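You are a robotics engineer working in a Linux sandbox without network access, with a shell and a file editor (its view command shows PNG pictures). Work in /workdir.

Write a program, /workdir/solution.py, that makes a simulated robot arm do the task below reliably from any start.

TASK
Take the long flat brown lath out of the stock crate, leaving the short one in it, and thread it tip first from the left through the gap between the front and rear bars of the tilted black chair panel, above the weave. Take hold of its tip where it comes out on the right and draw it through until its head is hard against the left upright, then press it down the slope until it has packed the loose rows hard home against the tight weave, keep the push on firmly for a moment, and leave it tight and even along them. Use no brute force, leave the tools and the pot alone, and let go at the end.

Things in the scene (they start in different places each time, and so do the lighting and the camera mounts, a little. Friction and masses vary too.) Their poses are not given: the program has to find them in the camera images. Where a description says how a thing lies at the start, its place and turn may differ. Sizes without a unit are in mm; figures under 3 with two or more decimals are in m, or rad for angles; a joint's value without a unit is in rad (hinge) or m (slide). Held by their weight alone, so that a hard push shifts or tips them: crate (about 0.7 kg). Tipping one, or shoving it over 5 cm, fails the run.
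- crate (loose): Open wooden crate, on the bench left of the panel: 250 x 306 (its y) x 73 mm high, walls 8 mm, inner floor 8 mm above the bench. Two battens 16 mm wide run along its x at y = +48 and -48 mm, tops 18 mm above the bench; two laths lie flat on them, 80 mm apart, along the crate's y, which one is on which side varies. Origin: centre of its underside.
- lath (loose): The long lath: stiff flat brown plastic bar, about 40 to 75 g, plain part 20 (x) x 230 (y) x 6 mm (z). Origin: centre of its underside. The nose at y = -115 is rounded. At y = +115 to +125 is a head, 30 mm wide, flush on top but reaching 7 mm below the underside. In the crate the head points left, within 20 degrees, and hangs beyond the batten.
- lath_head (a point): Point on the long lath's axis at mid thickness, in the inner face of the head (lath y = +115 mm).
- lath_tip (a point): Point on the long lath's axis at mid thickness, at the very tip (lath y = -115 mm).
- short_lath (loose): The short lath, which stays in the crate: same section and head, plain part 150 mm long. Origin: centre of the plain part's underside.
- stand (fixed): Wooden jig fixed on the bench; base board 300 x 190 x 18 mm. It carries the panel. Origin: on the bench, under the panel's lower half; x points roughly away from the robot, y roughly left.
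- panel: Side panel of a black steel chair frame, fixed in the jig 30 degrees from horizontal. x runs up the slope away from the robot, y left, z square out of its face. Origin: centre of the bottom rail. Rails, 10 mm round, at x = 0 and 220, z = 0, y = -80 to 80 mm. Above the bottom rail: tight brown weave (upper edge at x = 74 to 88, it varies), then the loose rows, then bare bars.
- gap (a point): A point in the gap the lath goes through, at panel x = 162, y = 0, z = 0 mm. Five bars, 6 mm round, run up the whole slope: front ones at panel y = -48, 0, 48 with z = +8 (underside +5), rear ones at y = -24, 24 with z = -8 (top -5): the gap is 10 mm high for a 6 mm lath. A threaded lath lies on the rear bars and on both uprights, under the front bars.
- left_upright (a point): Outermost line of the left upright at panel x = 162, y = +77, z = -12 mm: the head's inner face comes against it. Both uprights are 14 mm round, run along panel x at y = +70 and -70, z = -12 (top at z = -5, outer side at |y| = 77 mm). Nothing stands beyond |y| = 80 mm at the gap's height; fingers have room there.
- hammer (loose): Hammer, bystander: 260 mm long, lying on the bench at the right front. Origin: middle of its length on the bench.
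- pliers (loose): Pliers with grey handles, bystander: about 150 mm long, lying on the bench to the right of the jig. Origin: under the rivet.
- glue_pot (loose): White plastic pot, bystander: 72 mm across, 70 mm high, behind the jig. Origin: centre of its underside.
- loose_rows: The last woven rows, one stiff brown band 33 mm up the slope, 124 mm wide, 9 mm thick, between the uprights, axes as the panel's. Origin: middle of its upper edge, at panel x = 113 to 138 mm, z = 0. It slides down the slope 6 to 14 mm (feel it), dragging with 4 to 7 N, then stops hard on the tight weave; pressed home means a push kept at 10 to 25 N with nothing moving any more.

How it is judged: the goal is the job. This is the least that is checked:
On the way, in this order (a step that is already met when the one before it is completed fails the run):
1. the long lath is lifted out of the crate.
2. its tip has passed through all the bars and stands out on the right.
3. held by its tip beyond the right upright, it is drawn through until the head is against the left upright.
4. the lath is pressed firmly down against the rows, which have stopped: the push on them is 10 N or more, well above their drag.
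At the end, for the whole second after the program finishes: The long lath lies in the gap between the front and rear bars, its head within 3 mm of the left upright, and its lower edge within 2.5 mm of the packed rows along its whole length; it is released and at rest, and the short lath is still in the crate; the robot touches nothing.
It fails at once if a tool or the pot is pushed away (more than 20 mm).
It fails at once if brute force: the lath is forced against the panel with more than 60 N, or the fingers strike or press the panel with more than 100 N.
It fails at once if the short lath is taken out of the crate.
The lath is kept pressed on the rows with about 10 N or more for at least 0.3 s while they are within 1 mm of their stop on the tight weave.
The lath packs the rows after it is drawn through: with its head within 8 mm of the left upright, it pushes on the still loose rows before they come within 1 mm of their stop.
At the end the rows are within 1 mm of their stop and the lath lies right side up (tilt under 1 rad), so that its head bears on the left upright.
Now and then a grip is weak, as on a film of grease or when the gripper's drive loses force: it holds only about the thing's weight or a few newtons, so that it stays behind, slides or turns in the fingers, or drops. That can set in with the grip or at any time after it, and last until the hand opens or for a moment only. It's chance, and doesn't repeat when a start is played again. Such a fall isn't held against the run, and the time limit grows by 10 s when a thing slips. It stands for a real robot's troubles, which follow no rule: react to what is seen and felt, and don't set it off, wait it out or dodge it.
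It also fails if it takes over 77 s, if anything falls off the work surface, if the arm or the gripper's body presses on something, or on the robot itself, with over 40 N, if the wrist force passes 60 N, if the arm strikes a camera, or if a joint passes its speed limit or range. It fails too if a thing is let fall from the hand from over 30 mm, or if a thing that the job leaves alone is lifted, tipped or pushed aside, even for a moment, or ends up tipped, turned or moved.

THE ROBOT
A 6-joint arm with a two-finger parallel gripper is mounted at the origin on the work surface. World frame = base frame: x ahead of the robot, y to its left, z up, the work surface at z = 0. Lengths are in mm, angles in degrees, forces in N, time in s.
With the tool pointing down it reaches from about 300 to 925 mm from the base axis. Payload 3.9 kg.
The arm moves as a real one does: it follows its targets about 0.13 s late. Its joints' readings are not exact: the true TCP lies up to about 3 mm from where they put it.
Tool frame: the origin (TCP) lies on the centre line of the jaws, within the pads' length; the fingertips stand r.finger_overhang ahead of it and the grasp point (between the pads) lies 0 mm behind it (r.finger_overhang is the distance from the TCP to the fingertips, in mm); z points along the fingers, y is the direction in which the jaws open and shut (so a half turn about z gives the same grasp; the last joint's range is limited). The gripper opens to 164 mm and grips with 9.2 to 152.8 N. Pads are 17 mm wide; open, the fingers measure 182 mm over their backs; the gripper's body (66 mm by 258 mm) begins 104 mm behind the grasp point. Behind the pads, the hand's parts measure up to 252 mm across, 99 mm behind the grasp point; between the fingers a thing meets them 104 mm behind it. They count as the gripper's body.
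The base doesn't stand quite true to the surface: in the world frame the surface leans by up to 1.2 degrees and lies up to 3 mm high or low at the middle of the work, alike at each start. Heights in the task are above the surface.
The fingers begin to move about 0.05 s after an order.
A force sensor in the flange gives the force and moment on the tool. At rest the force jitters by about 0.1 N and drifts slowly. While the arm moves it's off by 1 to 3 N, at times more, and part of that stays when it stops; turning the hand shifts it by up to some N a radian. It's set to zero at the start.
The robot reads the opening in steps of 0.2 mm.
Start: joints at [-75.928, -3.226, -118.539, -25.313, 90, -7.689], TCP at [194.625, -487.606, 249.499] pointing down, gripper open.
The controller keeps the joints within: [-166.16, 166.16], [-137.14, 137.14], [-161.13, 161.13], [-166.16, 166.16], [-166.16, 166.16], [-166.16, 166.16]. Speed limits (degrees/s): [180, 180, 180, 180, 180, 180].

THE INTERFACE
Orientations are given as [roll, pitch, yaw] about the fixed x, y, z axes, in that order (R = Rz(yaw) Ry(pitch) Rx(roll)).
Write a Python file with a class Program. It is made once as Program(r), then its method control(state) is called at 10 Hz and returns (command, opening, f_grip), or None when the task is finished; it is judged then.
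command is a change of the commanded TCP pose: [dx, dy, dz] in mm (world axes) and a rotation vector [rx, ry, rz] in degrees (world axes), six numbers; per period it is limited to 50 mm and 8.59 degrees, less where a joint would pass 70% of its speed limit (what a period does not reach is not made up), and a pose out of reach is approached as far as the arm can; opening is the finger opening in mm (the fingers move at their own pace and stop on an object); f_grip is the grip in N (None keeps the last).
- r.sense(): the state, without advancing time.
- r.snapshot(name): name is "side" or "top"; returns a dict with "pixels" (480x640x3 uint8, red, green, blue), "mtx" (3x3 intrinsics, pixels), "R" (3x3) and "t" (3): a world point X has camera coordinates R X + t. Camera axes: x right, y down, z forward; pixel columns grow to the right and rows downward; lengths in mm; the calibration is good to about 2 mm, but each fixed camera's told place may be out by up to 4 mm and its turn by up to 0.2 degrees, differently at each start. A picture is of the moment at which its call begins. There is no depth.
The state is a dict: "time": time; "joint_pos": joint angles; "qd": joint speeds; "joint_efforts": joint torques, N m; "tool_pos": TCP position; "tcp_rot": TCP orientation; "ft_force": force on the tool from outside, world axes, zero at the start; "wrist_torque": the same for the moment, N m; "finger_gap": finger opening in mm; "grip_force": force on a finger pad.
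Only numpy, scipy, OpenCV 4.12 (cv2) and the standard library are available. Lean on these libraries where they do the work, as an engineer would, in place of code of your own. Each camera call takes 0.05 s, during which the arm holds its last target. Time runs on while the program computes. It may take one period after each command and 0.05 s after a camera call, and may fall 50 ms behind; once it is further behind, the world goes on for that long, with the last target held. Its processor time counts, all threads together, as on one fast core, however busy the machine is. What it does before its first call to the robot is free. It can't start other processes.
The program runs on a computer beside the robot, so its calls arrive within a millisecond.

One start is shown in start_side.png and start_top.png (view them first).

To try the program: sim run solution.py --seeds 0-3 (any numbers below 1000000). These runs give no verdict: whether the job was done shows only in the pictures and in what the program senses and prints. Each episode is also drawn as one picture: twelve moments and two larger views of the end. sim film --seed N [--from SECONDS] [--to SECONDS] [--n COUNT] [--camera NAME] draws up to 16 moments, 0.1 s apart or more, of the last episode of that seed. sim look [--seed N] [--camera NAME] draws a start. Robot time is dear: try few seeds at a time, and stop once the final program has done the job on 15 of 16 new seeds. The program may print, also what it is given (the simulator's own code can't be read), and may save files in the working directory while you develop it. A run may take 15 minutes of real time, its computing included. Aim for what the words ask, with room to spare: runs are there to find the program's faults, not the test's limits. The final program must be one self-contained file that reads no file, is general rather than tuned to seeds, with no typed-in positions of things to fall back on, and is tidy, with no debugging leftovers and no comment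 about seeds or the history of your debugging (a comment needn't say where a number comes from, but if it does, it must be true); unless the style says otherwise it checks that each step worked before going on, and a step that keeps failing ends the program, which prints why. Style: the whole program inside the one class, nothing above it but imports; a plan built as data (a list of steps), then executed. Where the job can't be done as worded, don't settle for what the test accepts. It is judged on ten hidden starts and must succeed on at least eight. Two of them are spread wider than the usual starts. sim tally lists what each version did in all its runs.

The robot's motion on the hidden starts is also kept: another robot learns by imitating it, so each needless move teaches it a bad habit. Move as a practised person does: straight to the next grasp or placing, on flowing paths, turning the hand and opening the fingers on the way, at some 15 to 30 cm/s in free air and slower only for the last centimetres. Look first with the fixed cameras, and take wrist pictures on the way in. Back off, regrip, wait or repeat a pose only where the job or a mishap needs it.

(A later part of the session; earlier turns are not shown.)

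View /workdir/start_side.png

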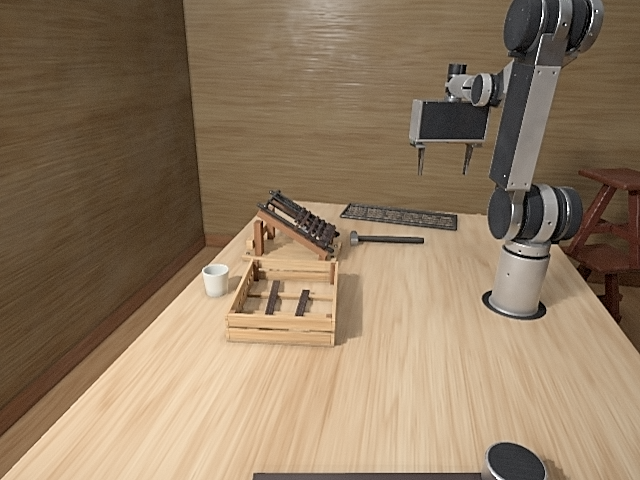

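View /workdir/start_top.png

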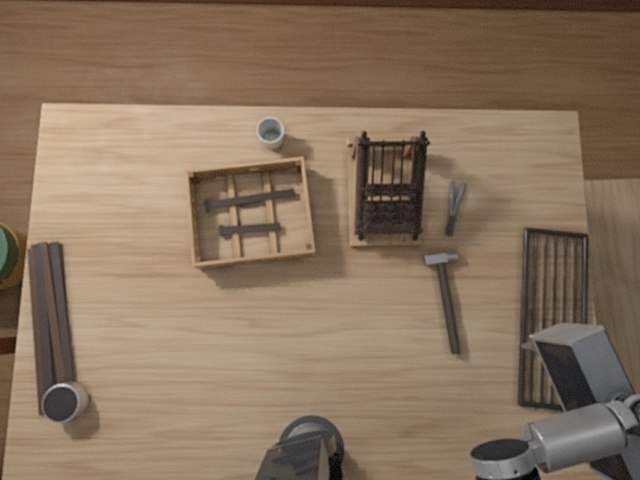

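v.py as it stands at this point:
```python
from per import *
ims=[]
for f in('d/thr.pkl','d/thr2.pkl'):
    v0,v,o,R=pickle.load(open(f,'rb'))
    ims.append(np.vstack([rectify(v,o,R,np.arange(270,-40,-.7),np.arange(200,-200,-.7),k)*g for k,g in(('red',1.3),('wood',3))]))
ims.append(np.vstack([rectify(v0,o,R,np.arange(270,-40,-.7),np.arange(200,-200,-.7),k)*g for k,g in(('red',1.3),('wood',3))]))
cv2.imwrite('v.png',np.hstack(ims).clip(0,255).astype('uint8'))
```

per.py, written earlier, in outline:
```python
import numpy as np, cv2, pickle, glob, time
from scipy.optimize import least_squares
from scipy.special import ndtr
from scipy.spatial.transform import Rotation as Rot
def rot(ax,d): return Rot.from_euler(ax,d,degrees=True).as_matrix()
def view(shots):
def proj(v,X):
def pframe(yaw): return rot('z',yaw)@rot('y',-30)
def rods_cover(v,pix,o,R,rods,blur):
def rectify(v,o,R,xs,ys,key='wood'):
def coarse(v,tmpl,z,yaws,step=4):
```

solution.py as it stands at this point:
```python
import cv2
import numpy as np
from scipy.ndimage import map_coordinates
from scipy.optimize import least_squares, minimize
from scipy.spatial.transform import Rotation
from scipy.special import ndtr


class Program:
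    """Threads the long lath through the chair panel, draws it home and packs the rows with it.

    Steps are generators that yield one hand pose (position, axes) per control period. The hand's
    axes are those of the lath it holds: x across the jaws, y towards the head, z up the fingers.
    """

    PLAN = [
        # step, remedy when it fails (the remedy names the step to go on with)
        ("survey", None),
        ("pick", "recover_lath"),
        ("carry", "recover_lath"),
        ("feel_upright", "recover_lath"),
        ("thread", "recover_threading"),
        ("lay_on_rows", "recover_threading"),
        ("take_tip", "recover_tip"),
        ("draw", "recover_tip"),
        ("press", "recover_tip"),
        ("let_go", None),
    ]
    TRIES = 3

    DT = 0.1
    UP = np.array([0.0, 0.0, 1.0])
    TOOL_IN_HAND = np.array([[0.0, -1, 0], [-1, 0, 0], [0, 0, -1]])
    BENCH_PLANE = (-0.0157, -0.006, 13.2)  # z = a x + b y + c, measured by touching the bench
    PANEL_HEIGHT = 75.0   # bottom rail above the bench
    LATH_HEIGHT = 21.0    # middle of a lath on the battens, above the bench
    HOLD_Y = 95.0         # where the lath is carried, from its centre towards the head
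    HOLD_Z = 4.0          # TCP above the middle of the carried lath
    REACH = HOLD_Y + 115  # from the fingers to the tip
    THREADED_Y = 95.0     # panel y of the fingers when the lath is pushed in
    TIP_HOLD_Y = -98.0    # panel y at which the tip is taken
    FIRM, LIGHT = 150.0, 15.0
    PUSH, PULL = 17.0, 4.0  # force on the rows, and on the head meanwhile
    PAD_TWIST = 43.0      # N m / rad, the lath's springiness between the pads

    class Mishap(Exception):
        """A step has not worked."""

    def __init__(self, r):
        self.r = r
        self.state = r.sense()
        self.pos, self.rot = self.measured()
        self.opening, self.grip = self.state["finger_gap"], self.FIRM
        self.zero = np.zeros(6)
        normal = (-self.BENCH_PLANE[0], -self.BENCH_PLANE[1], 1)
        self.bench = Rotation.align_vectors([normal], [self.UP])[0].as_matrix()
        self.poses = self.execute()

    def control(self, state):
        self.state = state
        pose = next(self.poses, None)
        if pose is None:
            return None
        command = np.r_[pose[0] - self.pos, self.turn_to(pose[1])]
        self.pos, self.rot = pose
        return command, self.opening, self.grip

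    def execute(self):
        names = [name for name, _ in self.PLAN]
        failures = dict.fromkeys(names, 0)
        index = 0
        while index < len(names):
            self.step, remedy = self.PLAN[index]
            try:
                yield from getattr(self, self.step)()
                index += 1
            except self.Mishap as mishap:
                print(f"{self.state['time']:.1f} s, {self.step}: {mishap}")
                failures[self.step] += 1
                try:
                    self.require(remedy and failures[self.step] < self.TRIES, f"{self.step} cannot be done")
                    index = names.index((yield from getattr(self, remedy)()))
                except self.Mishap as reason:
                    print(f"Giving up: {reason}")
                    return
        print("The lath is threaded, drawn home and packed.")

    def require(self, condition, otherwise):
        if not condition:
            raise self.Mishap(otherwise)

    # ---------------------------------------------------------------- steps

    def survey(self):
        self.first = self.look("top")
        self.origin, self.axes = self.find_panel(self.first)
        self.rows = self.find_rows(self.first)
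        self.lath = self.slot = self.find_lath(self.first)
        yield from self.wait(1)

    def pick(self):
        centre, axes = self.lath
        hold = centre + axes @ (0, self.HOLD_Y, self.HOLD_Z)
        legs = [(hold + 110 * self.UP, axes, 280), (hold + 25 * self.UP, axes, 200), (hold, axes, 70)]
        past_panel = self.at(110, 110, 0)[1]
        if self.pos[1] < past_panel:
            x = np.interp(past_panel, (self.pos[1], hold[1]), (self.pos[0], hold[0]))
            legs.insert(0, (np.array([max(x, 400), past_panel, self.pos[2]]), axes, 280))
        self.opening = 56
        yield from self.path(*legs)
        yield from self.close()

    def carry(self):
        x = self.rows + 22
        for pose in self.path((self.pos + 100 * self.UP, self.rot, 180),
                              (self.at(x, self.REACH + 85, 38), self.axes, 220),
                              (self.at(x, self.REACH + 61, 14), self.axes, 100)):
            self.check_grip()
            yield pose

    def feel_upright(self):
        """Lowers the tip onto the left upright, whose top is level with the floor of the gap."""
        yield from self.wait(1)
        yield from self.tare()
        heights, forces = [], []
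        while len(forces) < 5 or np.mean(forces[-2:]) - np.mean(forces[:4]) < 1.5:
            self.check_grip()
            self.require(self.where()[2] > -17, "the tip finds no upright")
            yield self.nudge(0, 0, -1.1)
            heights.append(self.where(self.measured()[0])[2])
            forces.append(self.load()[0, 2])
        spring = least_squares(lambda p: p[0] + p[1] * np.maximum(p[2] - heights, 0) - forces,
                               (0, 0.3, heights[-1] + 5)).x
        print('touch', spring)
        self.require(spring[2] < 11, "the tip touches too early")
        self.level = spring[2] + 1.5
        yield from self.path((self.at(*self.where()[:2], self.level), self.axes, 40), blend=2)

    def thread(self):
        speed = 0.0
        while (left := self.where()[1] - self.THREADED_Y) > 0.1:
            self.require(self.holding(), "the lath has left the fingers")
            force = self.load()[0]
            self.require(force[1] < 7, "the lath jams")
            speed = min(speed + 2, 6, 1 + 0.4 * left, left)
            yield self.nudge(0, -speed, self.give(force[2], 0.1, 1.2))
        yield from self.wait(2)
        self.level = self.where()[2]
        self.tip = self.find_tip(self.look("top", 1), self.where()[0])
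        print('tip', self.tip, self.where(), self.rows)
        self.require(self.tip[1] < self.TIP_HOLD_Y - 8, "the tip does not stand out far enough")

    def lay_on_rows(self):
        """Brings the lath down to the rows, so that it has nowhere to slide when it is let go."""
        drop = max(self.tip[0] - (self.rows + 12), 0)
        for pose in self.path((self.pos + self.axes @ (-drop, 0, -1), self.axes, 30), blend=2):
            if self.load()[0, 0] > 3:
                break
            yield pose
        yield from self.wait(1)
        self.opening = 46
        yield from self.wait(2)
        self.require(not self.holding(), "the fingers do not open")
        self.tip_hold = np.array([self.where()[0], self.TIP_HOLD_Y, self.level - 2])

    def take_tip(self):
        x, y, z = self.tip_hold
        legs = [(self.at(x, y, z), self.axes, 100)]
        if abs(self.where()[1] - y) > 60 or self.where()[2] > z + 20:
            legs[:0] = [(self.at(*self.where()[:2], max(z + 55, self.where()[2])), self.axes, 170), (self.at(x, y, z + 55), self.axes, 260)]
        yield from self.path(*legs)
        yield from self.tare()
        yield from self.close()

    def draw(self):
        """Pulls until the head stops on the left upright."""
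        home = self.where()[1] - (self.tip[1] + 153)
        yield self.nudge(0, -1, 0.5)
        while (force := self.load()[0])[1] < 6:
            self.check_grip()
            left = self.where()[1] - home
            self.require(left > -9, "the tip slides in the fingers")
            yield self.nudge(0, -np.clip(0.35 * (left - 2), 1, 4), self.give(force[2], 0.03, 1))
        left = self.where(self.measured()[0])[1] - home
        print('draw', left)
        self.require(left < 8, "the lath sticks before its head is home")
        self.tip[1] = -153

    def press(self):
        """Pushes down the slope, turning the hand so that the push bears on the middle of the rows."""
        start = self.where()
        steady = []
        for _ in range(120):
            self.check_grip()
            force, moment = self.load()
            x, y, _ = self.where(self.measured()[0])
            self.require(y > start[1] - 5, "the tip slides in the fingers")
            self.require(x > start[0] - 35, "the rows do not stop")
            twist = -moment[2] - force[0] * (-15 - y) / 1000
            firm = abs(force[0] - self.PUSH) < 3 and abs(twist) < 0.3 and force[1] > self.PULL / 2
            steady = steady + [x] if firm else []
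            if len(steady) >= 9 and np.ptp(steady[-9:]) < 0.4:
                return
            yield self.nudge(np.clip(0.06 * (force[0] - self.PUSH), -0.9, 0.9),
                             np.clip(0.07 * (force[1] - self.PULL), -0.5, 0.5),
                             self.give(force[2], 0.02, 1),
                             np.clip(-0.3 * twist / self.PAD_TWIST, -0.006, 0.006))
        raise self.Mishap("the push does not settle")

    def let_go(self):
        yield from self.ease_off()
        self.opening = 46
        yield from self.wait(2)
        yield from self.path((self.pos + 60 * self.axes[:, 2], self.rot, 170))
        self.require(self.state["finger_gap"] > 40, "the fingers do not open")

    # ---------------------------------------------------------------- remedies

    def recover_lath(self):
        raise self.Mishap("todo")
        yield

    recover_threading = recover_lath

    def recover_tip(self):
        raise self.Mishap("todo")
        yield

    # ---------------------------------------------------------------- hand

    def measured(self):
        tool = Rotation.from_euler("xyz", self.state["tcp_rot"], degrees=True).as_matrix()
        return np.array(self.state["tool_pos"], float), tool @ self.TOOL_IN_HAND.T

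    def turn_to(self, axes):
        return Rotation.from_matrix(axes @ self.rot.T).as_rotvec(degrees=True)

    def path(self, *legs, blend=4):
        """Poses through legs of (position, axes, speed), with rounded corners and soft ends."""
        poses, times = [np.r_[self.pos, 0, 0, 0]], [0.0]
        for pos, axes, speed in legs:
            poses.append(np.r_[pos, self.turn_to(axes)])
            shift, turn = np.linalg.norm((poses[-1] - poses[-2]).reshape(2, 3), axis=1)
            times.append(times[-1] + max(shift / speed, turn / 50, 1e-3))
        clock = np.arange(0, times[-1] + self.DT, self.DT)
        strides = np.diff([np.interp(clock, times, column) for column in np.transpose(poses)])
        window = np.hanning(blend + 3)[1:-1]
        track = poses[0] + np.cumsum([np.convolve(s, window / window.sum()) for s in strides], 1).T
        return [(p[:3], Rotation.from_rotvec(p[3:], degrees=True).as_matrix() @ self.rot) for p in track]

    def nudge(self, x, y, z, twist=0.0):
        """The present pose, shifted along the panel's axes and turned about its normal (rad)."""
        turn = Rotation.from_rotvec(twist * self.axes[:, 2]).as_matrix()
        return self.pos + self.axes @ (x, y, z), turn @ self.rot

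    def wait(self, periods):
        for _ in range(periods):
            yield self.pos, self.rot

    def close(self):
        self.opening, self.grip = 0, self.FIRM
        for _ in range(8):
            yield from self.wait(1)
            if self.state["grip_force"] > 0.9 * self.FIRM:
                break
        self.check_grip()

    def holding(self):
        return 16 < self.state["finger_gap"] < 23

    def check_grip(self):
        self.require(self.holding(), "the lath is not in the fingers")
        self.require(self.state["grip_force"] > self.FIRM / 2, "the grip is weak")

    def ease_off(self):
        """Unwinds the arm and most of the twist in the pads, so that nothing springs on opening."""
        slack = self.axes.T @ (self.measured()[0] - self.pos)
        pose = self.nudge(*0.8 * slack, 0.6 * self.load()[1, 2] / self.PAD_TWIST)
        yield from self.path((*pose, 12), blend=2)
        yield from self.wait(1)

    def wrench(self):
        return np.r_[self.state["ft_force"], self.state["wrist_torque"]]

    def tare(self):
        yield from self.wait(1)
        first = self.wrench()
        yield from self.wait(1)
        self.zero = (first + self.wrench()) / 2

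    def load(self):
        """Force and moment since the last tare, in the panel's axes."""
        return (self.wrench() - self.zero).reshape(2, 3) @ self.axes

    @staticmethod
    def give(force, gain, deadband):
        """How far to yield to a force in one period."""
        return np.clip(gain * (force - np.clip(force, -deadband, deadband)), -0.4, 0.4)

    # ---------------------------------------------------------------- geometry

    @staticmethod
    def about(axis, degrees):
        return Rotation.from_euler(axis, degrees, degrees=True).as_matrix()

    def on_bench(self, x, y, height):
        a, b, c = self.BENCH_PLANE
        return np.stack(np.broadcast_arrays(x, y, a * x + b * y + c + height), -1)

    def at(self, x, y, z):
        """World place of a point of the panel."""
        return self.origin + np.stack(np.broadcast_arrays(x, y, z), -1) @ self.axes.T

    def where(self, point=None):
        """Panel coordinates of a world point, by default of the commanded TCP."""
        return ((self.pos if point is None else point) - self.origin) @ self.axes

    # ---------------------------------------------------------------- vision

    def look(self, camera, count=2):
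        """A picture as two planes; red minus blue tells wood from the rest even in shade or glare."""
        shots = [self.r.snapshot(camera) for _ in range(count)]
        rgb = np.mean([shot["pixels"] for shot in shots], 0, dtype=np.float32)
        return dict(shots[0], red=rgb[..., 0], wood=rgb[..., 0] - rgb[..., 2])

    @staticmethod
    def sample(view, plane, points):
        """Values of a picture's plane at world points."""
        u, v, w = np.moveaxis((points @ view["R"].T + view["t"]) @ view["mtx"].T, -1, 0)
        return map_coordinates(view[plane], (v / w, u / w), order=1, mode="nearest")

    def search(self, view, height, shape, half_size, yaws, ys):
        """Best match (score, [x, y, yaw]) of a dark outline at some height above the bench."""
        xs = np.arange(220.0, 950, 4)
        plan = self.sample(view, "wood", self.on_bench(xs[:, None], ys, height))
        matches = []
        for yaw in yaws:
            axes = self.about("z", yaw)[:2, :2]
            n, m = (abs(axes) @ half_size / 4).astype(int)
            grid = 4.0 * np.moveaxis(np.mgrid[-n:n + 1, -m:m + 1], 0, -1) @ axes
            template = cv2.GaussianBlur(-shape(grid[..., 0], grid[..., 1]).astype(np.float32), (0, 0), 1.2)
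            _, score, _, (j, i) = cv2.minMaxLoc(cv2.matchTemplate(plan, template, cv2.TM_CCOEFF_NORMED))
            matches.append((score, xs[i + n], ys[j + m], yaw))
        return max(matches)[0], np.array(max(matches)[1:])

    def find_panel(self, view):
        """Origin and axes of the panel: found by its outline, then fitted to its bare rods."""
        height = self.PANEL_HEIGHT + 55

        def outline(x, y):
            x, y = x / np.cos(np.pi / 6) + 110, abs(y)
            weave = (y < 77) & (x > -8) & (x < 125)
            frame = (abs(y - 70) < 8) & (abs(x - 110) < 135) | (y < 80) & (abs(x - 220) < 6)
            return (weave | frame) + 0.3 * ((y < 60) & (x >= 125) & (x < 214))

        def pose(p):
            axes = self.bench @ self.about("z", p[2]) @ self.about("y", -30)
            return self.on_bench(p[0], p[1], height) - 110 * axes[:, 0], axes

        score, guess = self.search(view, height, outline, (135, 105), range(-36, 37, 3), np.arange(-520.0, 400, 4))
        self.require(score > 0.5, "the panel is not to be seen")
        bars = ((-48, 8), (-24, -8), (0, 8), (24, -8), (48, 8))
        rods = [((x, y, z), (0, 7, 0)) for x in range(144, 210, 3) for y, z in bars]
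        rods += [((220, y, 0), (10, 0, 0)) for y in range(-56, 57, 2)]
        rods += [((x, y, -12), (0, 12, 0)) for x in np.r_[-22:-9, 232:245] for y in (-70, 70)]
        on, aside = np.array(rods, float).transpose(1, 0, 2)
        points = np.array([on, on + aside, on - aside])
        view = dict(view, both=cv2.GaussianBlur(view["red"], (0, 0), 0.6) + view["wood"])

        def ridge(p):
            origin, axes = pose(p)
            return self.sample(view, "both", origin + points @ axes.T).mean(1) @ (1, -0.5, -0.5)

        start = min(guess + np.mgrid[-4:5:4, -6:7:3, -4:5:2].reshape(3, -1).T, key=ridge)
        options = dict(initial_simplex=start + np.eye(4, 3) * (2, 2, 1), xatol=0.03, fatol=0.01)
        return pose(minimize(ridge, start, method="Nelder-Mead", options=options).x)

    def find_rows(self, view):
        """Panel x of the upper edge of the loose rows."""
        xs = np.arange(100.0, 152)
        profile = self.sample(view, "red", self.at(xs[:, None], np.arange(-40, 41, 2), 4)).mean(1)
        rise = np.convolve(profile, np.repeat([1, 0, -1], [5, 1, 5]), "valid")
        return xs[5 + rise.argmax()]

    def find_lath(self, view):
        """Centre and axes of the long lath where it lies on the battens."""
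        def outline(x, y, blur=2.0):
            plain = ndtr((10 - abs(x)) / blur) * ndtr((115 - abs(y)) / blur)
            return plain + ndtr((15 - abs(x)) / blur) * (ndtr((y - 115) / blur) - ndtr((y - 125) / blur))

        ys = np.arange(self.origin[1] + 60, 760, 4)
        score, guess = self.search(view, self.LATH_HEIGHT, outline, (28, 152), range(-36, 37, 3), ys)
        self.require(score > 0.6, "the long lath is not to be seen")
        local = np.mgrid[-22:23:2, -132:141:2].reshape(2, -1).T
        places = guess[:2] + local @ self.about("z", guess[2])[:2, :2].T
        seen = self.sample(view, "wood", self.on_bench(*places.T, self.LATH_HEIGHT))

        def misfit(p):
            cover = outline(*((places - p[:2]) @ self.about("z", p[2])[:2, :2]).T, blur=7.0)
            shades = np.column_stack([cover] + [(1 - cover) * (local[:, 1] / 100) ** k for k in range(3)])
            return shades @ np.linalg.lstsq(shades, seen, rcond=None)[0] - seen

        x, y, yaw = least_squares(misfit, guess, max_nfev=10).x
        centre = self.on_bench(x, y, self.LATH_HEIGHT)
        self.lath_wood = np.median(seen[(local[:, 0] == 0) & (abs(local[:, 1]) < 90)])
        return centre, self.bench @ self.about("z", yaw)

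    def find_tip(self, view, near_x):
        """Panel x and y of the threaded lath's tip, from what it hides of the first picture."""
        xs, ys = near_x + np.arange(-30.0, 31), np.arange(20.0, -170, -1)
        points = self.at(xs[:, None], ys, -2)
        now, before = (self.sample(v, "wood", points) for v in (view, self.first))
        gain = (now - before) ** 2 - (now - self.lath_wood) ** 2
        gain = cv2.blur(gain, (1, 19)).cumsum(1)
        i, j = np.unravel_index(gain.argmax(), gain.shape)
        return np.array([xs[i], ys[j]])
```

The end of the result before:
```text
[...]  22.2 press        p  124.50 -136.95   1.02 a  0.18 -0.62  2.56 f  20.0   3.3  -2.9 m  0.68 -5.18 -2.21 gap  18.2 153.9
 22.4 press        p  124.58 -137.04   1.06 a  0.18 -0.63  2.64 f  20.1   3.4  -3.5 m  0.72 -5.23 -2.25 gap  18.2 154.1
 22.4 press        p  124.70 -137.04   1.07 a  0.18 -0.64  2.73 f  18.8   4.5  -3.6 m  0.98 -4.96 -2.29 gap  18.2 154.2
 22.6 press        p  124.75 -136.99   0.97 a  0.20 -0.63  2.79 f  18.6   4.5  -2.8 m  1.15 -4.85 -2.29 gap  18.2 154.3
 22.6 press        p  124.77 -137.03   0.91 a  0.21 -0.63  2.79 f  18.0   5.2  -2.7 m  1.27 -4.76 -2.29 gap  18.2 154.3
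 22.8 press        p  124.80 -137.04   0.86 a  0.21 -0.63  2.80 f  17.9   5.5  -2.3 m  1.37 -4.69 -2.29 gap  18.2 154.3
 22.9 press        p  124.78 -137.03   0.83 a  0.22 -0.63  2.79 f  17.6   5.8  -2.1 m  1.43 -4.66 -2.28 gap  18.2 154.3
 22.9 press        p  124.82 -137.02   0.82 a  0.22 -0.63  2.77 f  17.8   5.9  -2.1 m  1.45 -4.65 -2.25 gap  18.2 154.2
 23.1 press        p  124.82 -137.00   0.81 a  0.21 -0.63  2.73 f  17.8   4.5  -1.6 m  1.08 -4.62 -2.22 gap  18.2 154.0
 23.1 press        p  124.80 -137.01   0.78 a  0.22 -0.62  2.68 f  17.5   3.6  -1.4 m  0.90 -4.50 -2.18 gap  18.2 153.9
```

```bash
cd /workdir; python3 - <<'E'
s=open('solution.py').read()
s=s.replace("PUSH, PULL = 17.0, 4.0","PUSH, PULL = 17.0, 1.5")
s=s.replace("(self.rows + 12)","(self.rows + 16)").replace("x = self.rows + 22","x = self.rows + 24")
old=s[s.index("            firm = abs(force[0]"):s.index('        raise self.Mishap("the push does not settle")')]
s=s.replace(old,'''            firm = abs(force[0] - self.PUSH) < 3 and abs(twist) < 0.3
            steady = steady + [x] if firm else []
            if len(steady) >= 9 and np.ptp(steady[-9:]) < 0.4:
                return
            turn = np.clip(-0.3 * twist / self.PAD_TWIST, -0.006, 0.006)
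            yield self.nudge(np.clip(0.06 * (force[0] - self.PUSH), -0.9, 0.9) + 40 * turn,
                             np.clip(0.08 * (force[1] - self.PULL), -0.5, 0.7 * (y < start[1] + 0.5)),
                             self.give(force[2], 0.02, 1), turn)
''')
s=s.replace("""        start = self.where()
        steady""","""        start = self.where(self.measured()[0])
        steady""")
open('solution.py','w').write(s)
E
cat > droptail.py <<'E'


_P = Program
class Program(_P):
    def survey(self):
        self._side = self.look('side'); self._rgb = [self.r.snapshot(c)['pixels'] for c in ('top', 'side')]
        yield from super().survey()
    def carry(self):
        self._k = int(self.origin[0] * 977) % 18 + 7
        for i, p in enumerate(super().carry()):
            if i == self._k: self.opening = 19.9; self._loose = 1
            yield p
        self.opening = 19.9
    def check_grip(self):
        if hasattr(self, '_loose'): print(self.state['finger_gap'], self.state['grip_force'], end=' | ')
        super().check_grip()
    def recover_lath(self):
        import pickle
        for p in self.wait(5):
            print(self.state['finger_gap'], self.state['grip_force'], end=' | '); yield p
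        self.opening = 56
        yield from self.path((np.array([self.pos[0], self.slot[0][1] + 190, 250]), self.slot[1], 250))
        yield from self.wait(2)
        n = 'd/drop_%d_%d.pkl' % (self.origin[0], -self.origin[1])
        pickle.dump(dict(first=self.first, side0=self._side, top=self.look('top'), side=self.look('side'), slot=self.slot, origin=self.origin, axes=self.axes, c=self.lath_wood, rgb=[self.r.snapshot(c)['pixels'] for c in ('top', 'side')]), open(n, 'wb'))
        raise self.Mishap('k %d %s' % (self._k, n))
E
cat solution.py droptail.py > dev.py; sim run dev.py --seeds 5-12 | grep -v drawn
cat > v.py <<'E'
import pickle,glob,cv2,numpy as np,os
ims=[]
for f in sorted(glob.glob('d/drop*'),key=os.path.getmtime):
    a,b=pickle.load(open(f,'rb'))['rgb'];ims.append(np.hstack([a[120:340,120:440],b[180:400,170:400]]))
if len(ims)%2: ims.append(ims[0]*0)
cv2.imwrite('v.png',cv2.resize(np.vstack([np.hstack(ims[i:i+2]) for i in range(0,len(ims),2)]),None,fx=1.7,fy=1.7,interpolation=cv2.INTER_CUBIC)[...,::-1])
E
python3 v.py
```

View /workdir/v.png

```text
seed 5: ran (9.1 s)
  peaks (forces smoothed over 0.04 s; joint_speed as a share of its limit): {'wrist_N': 1.93, 'joint_speed': 0.33}
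  printed:
    5.4 s, carry: the grip is weak
    19.747 14.924215972423553 | 19.964 1.850740984082222 | 19.964 1.7422799952328205 | 19.964 1.7417553439736366 | 19.747 1.7414954490959644 | Giving up: k 22 d/drop_519_149.pkl
seed 6: ran (10.0 s)
  peaks (forces smoothed over 0.04 s; joint_speed as a share of its limit): {'wrist_N': 3.12, 'joint_speed': 0.31}
  printed:
    19.747 16.69825941324234 | 6.5 s, carry: the grip is weak
    19.747 16.69825941324234 | 19.964 2.8816919401288033 | 19.964 2.7252472937107086 | 19.964 3.0559996515512466 | 19.964 3.035977967083454 | Giving up: k 10 d/drop_422_147.pkl
seed 7: ran (9.5 s)
  peaks (forces smoothed over 0.04 s; joint_speed as a share of its limit): {'wrist_N': 2.27, 'joint_speed': 0.28}
  printed:
    19.747 16.620865166187286 | 6.1 s, carry: the grip is weak
    19.747 16.620865166187286 | 19.964 2.763068787753582 | 19.964 3.2020464912056923 | 19.964 3.1092100962996483 | 19.964 3.1092172488570213 | Giving up: k 9 d/drop_515_161.pkl
seed 8: ran (11.0 s)
  peaks (forces smoothed over 0.04 s; joint_speed as a share of its limit): {'wrist_N': 2.09, 'joint_speed': 0.51}
  printed:
    19.747 16.79646223783493 | 7.2 s, carry: the grip is weak
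    19.747 16.79646223783493 | 19.964 3.26567105948925 | 19.964 2.9416875913739204 | 19.964 2.928302474319935 | 19.964 2.9143574461340904 | Giving up: k 18 d/drop_478_140.pkl
seed 9: ran (12.0 s)
  peaks (forces smoothed over 0.04 s; joint_speed as a share of its limit): {'wrist_N': 2.13, 'joint_speed': 0.46}
  printed:
    7.8 s, feel_upright: the grip is weak
    19.964 3.1063268333673477 | 19.964 3.1006259098649025 | 19.964 3.095983564853668 | 19.964 3.0909299477934837 | 19.964 3.088674880564213 | Giving up: k 24 d/drop_381_249.pkl
seed 10: ran (10.6 s)
  peaks (forces smoothed over 0.04 s; joint_speed as a share of its limit): {'wrist_N': 2.3, 'joint_speed': 0.43}
  printed:
    19.747 16.681305170059204 | 6.7 s, carry: the grip is weak
    19.747 16.681305170059204 | 19.964 3.1313635781407356 | 19.964 3.0546794459223747 | 19.964 3.0295785516500473 | 19.964 3.242469392280327 | Giving up: k 17 d/drop_398_210.pkl
seed 11: ran (11.0 s)
  peaks (forces smoothed over 0.04 s; joint_speed as a share of its limit): {'wrist_N': 2.24, 'joint_speed': 0.4}
  printed:
    19.747 17.031384159745357 | 7.0 s, carry: the grip is weak
    19.747 17.031384159745357 | 19.964 4.26095187664032 | 19.964 3.170490525662899 | 19.964 3.0191785097122192 | 19.964 3.3893388331739516 | Giving up: k 18 d/drop_387_183.pkl
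seed 12: ran (9.7 s)
  peaks (forces smoothed over 0.04 s; joint_speed as a share of its limit): {'wrist_N': 2.39, 'joint_speed': 0.33}
  printed:
    19.747 16.624547839164734 | 6.2 s, carry: the grip is weak
    19.747 16.624547839164734 | 19.964 3.5449274629354477 | 19.964 3.497759699821472 | 19.964 3.4224047139286995 | 19.964 3.4203681349754333 | Giving up: k 10 d/drop_520_154.pkl
8 run
```

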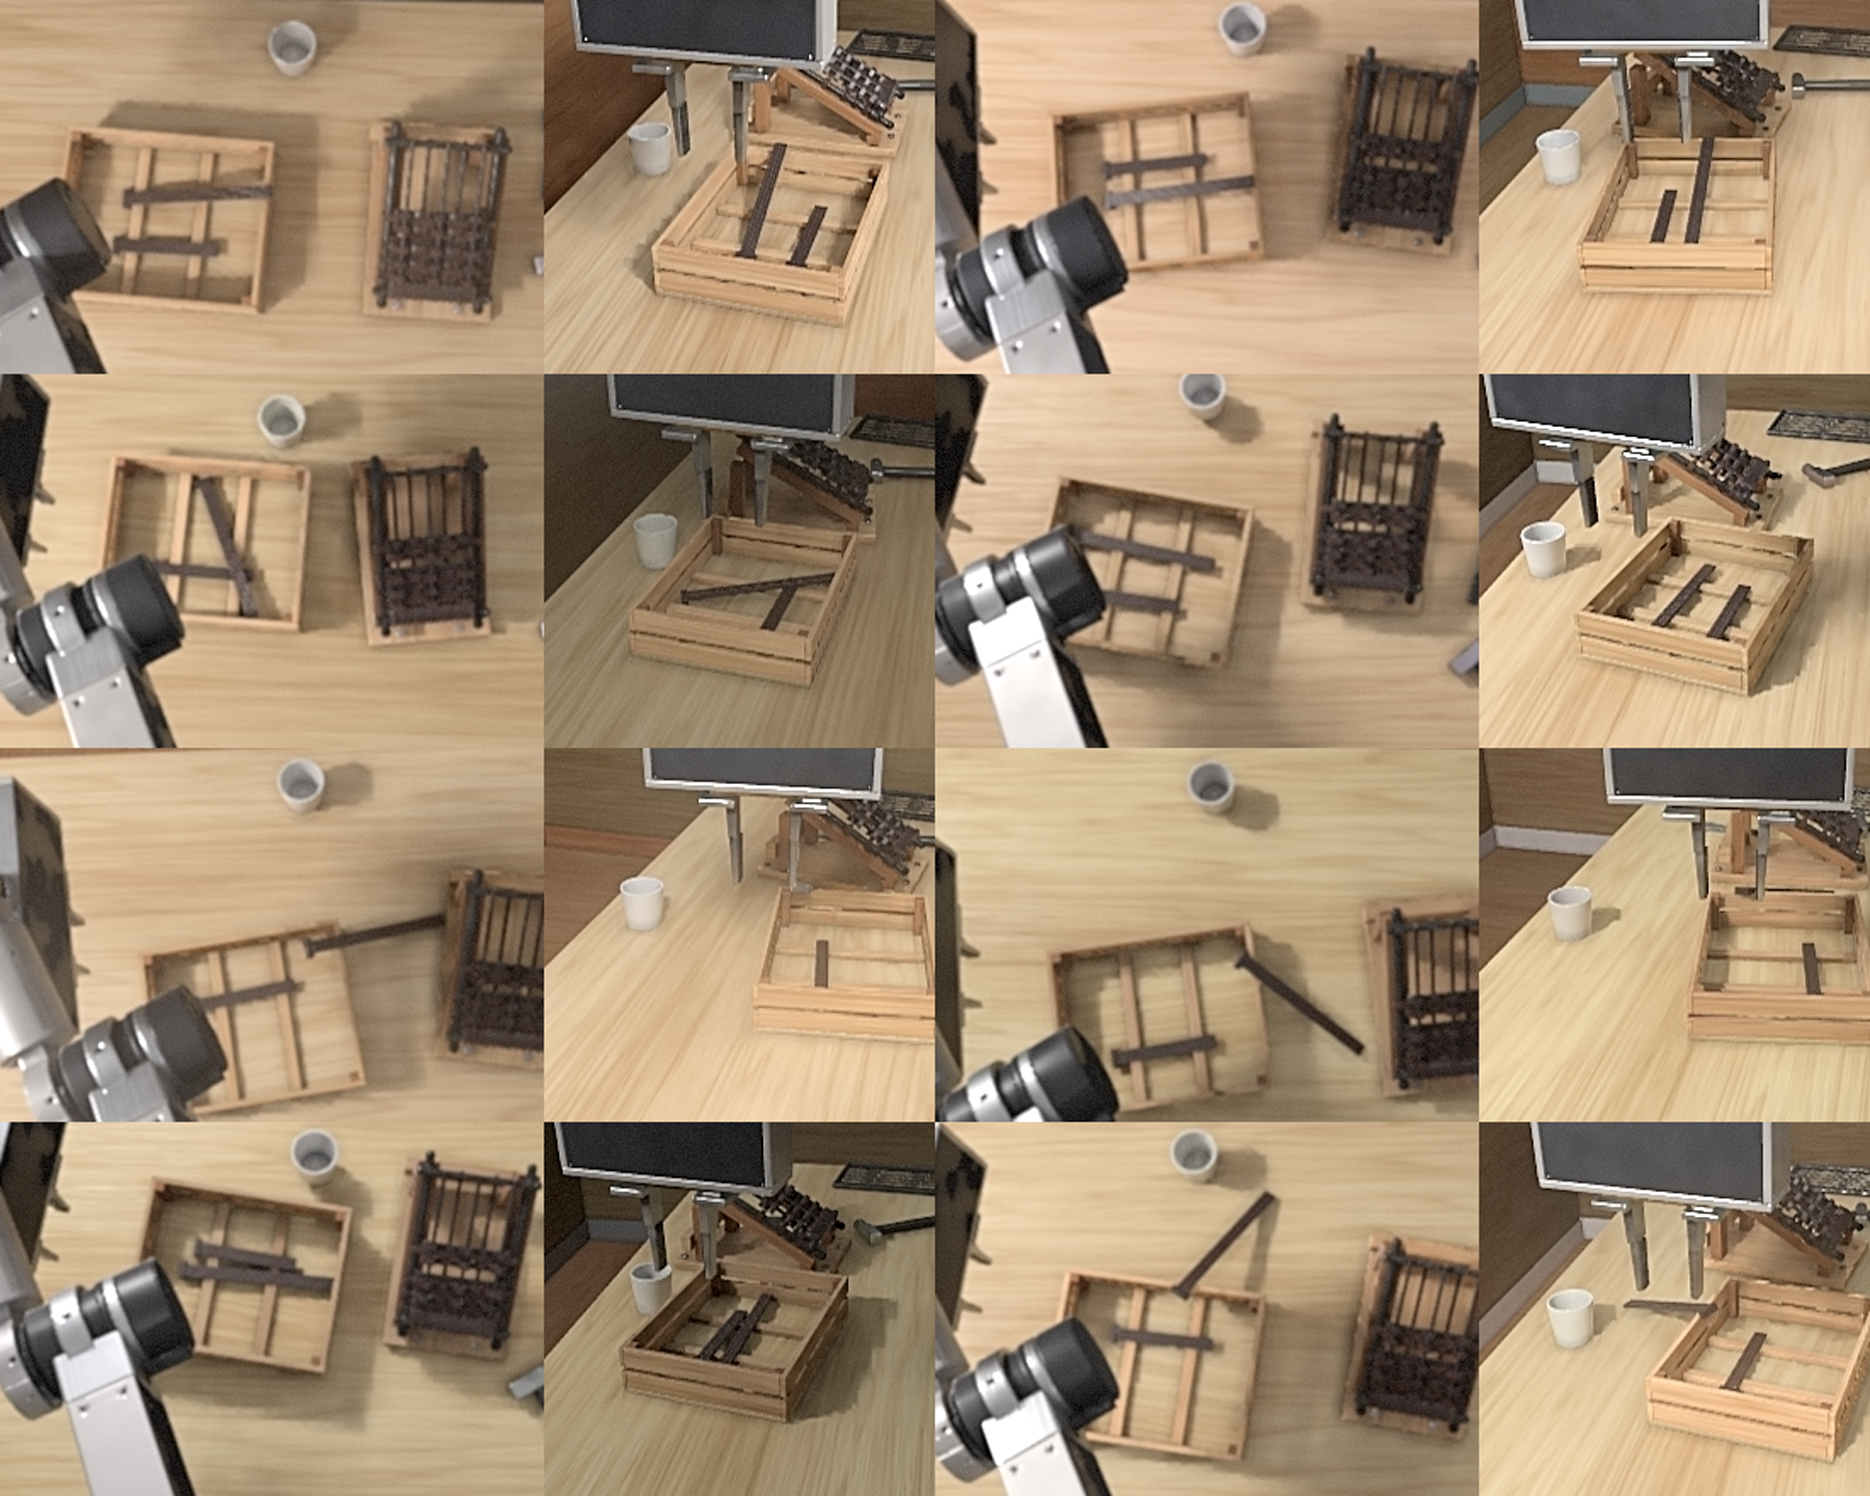

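```bash
cd /workdir; python3 - <<'E'
s=open('solution.py').read()
s+='''
    def cover_gain(self, view, points):
        """About 1 where a lath now hides what the first picture shows, and below 0 where none does."""
        now, before = (self.sample(v, "wood", points) for v in (view, self.empty))
        return ((now - before) ** 2 - (now - self.lath_wood) ** 2) / (np.median(before) - self.lath_wood) ** 2

    def find_stray(self, view):
        """Head and tip of a lath that lies anywhere, as seen against a plane above the bench."""
        height = 45.0
        xs, ys = np.arange(250.0, 880, 4), np.arange(self.origin[1] - 180, self.slot[0][1] + 260, 4)
        plan = np.clip(self.cover_gain(view, self.on_bench(xs[:, None], ys, height)), -0.3, 1).astype(np.float32)
        grid = 4.0 * np.moveaxis(np.mgrid[-31:32, -31:32], 0, -1)
        matches = []
        for yaw in range(-90, 90, 3):
            x, y = np.moveaxis(abs(grid @ self.about("z", yaw)[:2, :2]), -1, 0)
            bar, flanks = (x < 8) & (y < 115), (abs(x - 24) < 6) & (y < 115)
            template = (bar / bar.sum() - 0.7 * flanks / flanks.sum()).astype(np.float32)
            fit = cv2.filter2D(plan, -1, template, borderType=cv2.BORDER_CONSTANT)
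            _, score, _, (j, i) = cv2.minMaxLoc(fit)
            matches.append((score, xs[i], ys[j], yaw))
        score, *guess = max(matches)
        self.require(score > 0.25, "the long lath is not to be seen")
        along = np.arange(-150.0, 151)

        def line(p, across):
            places = p[:2] + np.stack(np.broadcast_arrays(across[:, None], along), -1) @ self.about("z", p[2])[:2, :2].T
            return self.on_bench(places[..., 0], places[..., 1], height)

        options = dict(initial_simplex=guess + np.eye(4, 3) * 2, xatol=0.2, fatol=0.01)
        p = minimize(lambda p: -self.cover_gain(view, line(p, np.array([-7.0, 0, 7])))[:, 40:-40].mean(),
                     guess, method="Nelder-Mead", options=options).x
        middle = line(p, np.array([-4.0, 0, 4]))
        total = (self.cover_gain(view, middle).mean(0) - 0.03).cumsum()
        print(score, along[150 + total[150:].argmax()] - along[total[:150].argmin()])
        return middle[1, [150 + total[150:].argmax(), total[:150].argmin()]]

    def find_crate(self):
        """Centre (x, y) and plane axes of the crate, fitted to its rim and battens."""
        view = dict(self.first, both=self.first["red"] - 0.75 * self.first["green"])
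        lines = [((x, y, 73), (11, 0, 0)) for x in (-121, 121) for y in range(-140, 141, 8)]
        lines += [((x, y, 73), (0, 11, 0)) for y in (-149, 149) for x in range(-112, 113, 8)]
        lines += [((x, y, 18), (0, 15, 0)) for y in (-48, 48) for x in range(-100, 101, 8)]
        on, aside = np.array(lines, float).transpose(1, 0, 2)
        points = np.array([on, on + aside, on - aside])

        def ridge(p):
            world = self.on_bench(p[0], p[1], 0) + points @ (self.bench @ self.about("z", p[2])).T
            return -self.sample(view, "both", world).mean(1) @ (1, -0.5, -0.5)

        centre, axes = self.slot
        yaw = np.degrees(np.arctan2(axes[1, 0], axes[0, 0]))
        starts = [np.r_[(centre + axes @ (x, y, 0))[:2], yaw + turn]
                  for x in np.r_[-52:-27:6, 28:53:6] for y in range(-24, 25, 6) for turn in range(-6, 7, 2)]
        start = min(starts, key=ridge)
        options = dict(initial_simplex=start + np.eye(4, 3) * 2, xatol=0.1, fatol=0.01)
        p = minimize(ridge, start, method="Nelder-Mead", options=options).x
        print('crate', ridge(p), (p[:2] - centre[:2]) @ axes[:2, :2], p[2] - yaw)
        return p[:2], self.about("z", p[2])[:2, :2]
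'''
s=s.replace('red=rgb[..., 0], wood','red=rgb[..., 0], green=rgb[..., 1], wood')
open('proto.py','w').write(s)
E
cat > t.py <<'E'
import pickle,glob,os,time,numpy as np,cv2
from proto import Program
from per import proj
np.set_printoptions(precision=1,suppress=True)
class R:
    def sense(s): return dict(tool_pos=[0,0,0],tcp_rot=[180,0,0],finger_gap=1)
    def snapshot(s,n): return s.d[n][0]
r=R();ims=[]
for f in sorted(glob.glob('d/s*.pkl')):
    r.d=pickle.load(open(f,'rb'));P=Program(r);next(P.survey());t=time.time();c,A=P.find_crate()
    im=r.d['top'][0]['pixels'].copy();im=cv2.resize(im,None,fx=2,fy=2)
    q=c+np.array([(-125,-153),(125,-153),(125,153),(-125,153)])@A.T
    uv=proj(P.first,P.on_bench(*q.T,73))[0]*2+.5
    for u in uv: cv2.circle(im,tuple(u.round().astype(int).tolist()),2,(0,0,255),-1)
    m=uv.mean(0).astype(int);ims.append(im[m[1]-140:m[1]+140,m[0]-155:m[0]+155])
print(time.time()-t)
cv2.imwrite('v.png',np.vstack([np.hstack(ims[i:i+6]) for i in range(0,24,6)])[...,::-1])
E
python3 t.py
```

View /workdir/v.png

```text
crate -14.374696731567383 [-42.5   9.2] 2.785725365686855
crate -14.633811950683594 [42.2  9.4] -0.06622113636304805
crate -13.479949951171875 [-39.2  -4.1] 1.840011010994246
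crate -16.4924373626709 [-39.8  -1.6] -0.3454842670808578
crate -12.708654403686523 [36.4 -0.2] 0.09827446060122025
crate -13.491313934326172 [-36.9  -9.9] 1.738098536751508
crate -16.0555477142334 [-39.6  -8.5] -1.976855759384323
crate -11.664997100830078 [38.2  2.9] 0.9481933339080824
crate -19.94694709777832 [-38.7   6.3] 1.039038344341328
crate -14.75607681274414 [-34.   -9.1] 2.600887345679009
crate -13.206661224365234 [41.6 -7. ] 0.9635925215446086
crate -21.155006408691406 [36.4 -3. ] 0.07849949567533976
crate -13.569072723388672 [39.2 -7.2] -0.05207376346799819
crate -12.67420768737793 [ 37.5 -10.7] -1.789440510494412
crate -15.641643524169922 [42.1 -1. ] 2.3250514903571884
crate -11.414358139038086 [ 42.3 -11.7] -1.7470579317738033
crate -13.158905029296875 [45.9 -9.2] -1.0394854110254972
crate -14.909307479858398 [36.8  8.5] -0.6179565256853383
crate -10.006126403808594 [44.5  8.8] -1.1204877532369943
crate -9.900215148925781 [42.8 -7.6] 0.6381702255766017
crate -13.684459686279297 [-38.3   8.7] 1.247074092505871
crate -9.460193634033203 [-45.6   6.9] -1.1731910374156964
crate -12.98631477355957 [39.6  1. ] 2.6935382637581684
crate -8.914791107177734 [35.7  1.2] 0.49939555922599954
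0.05045652389526367
```

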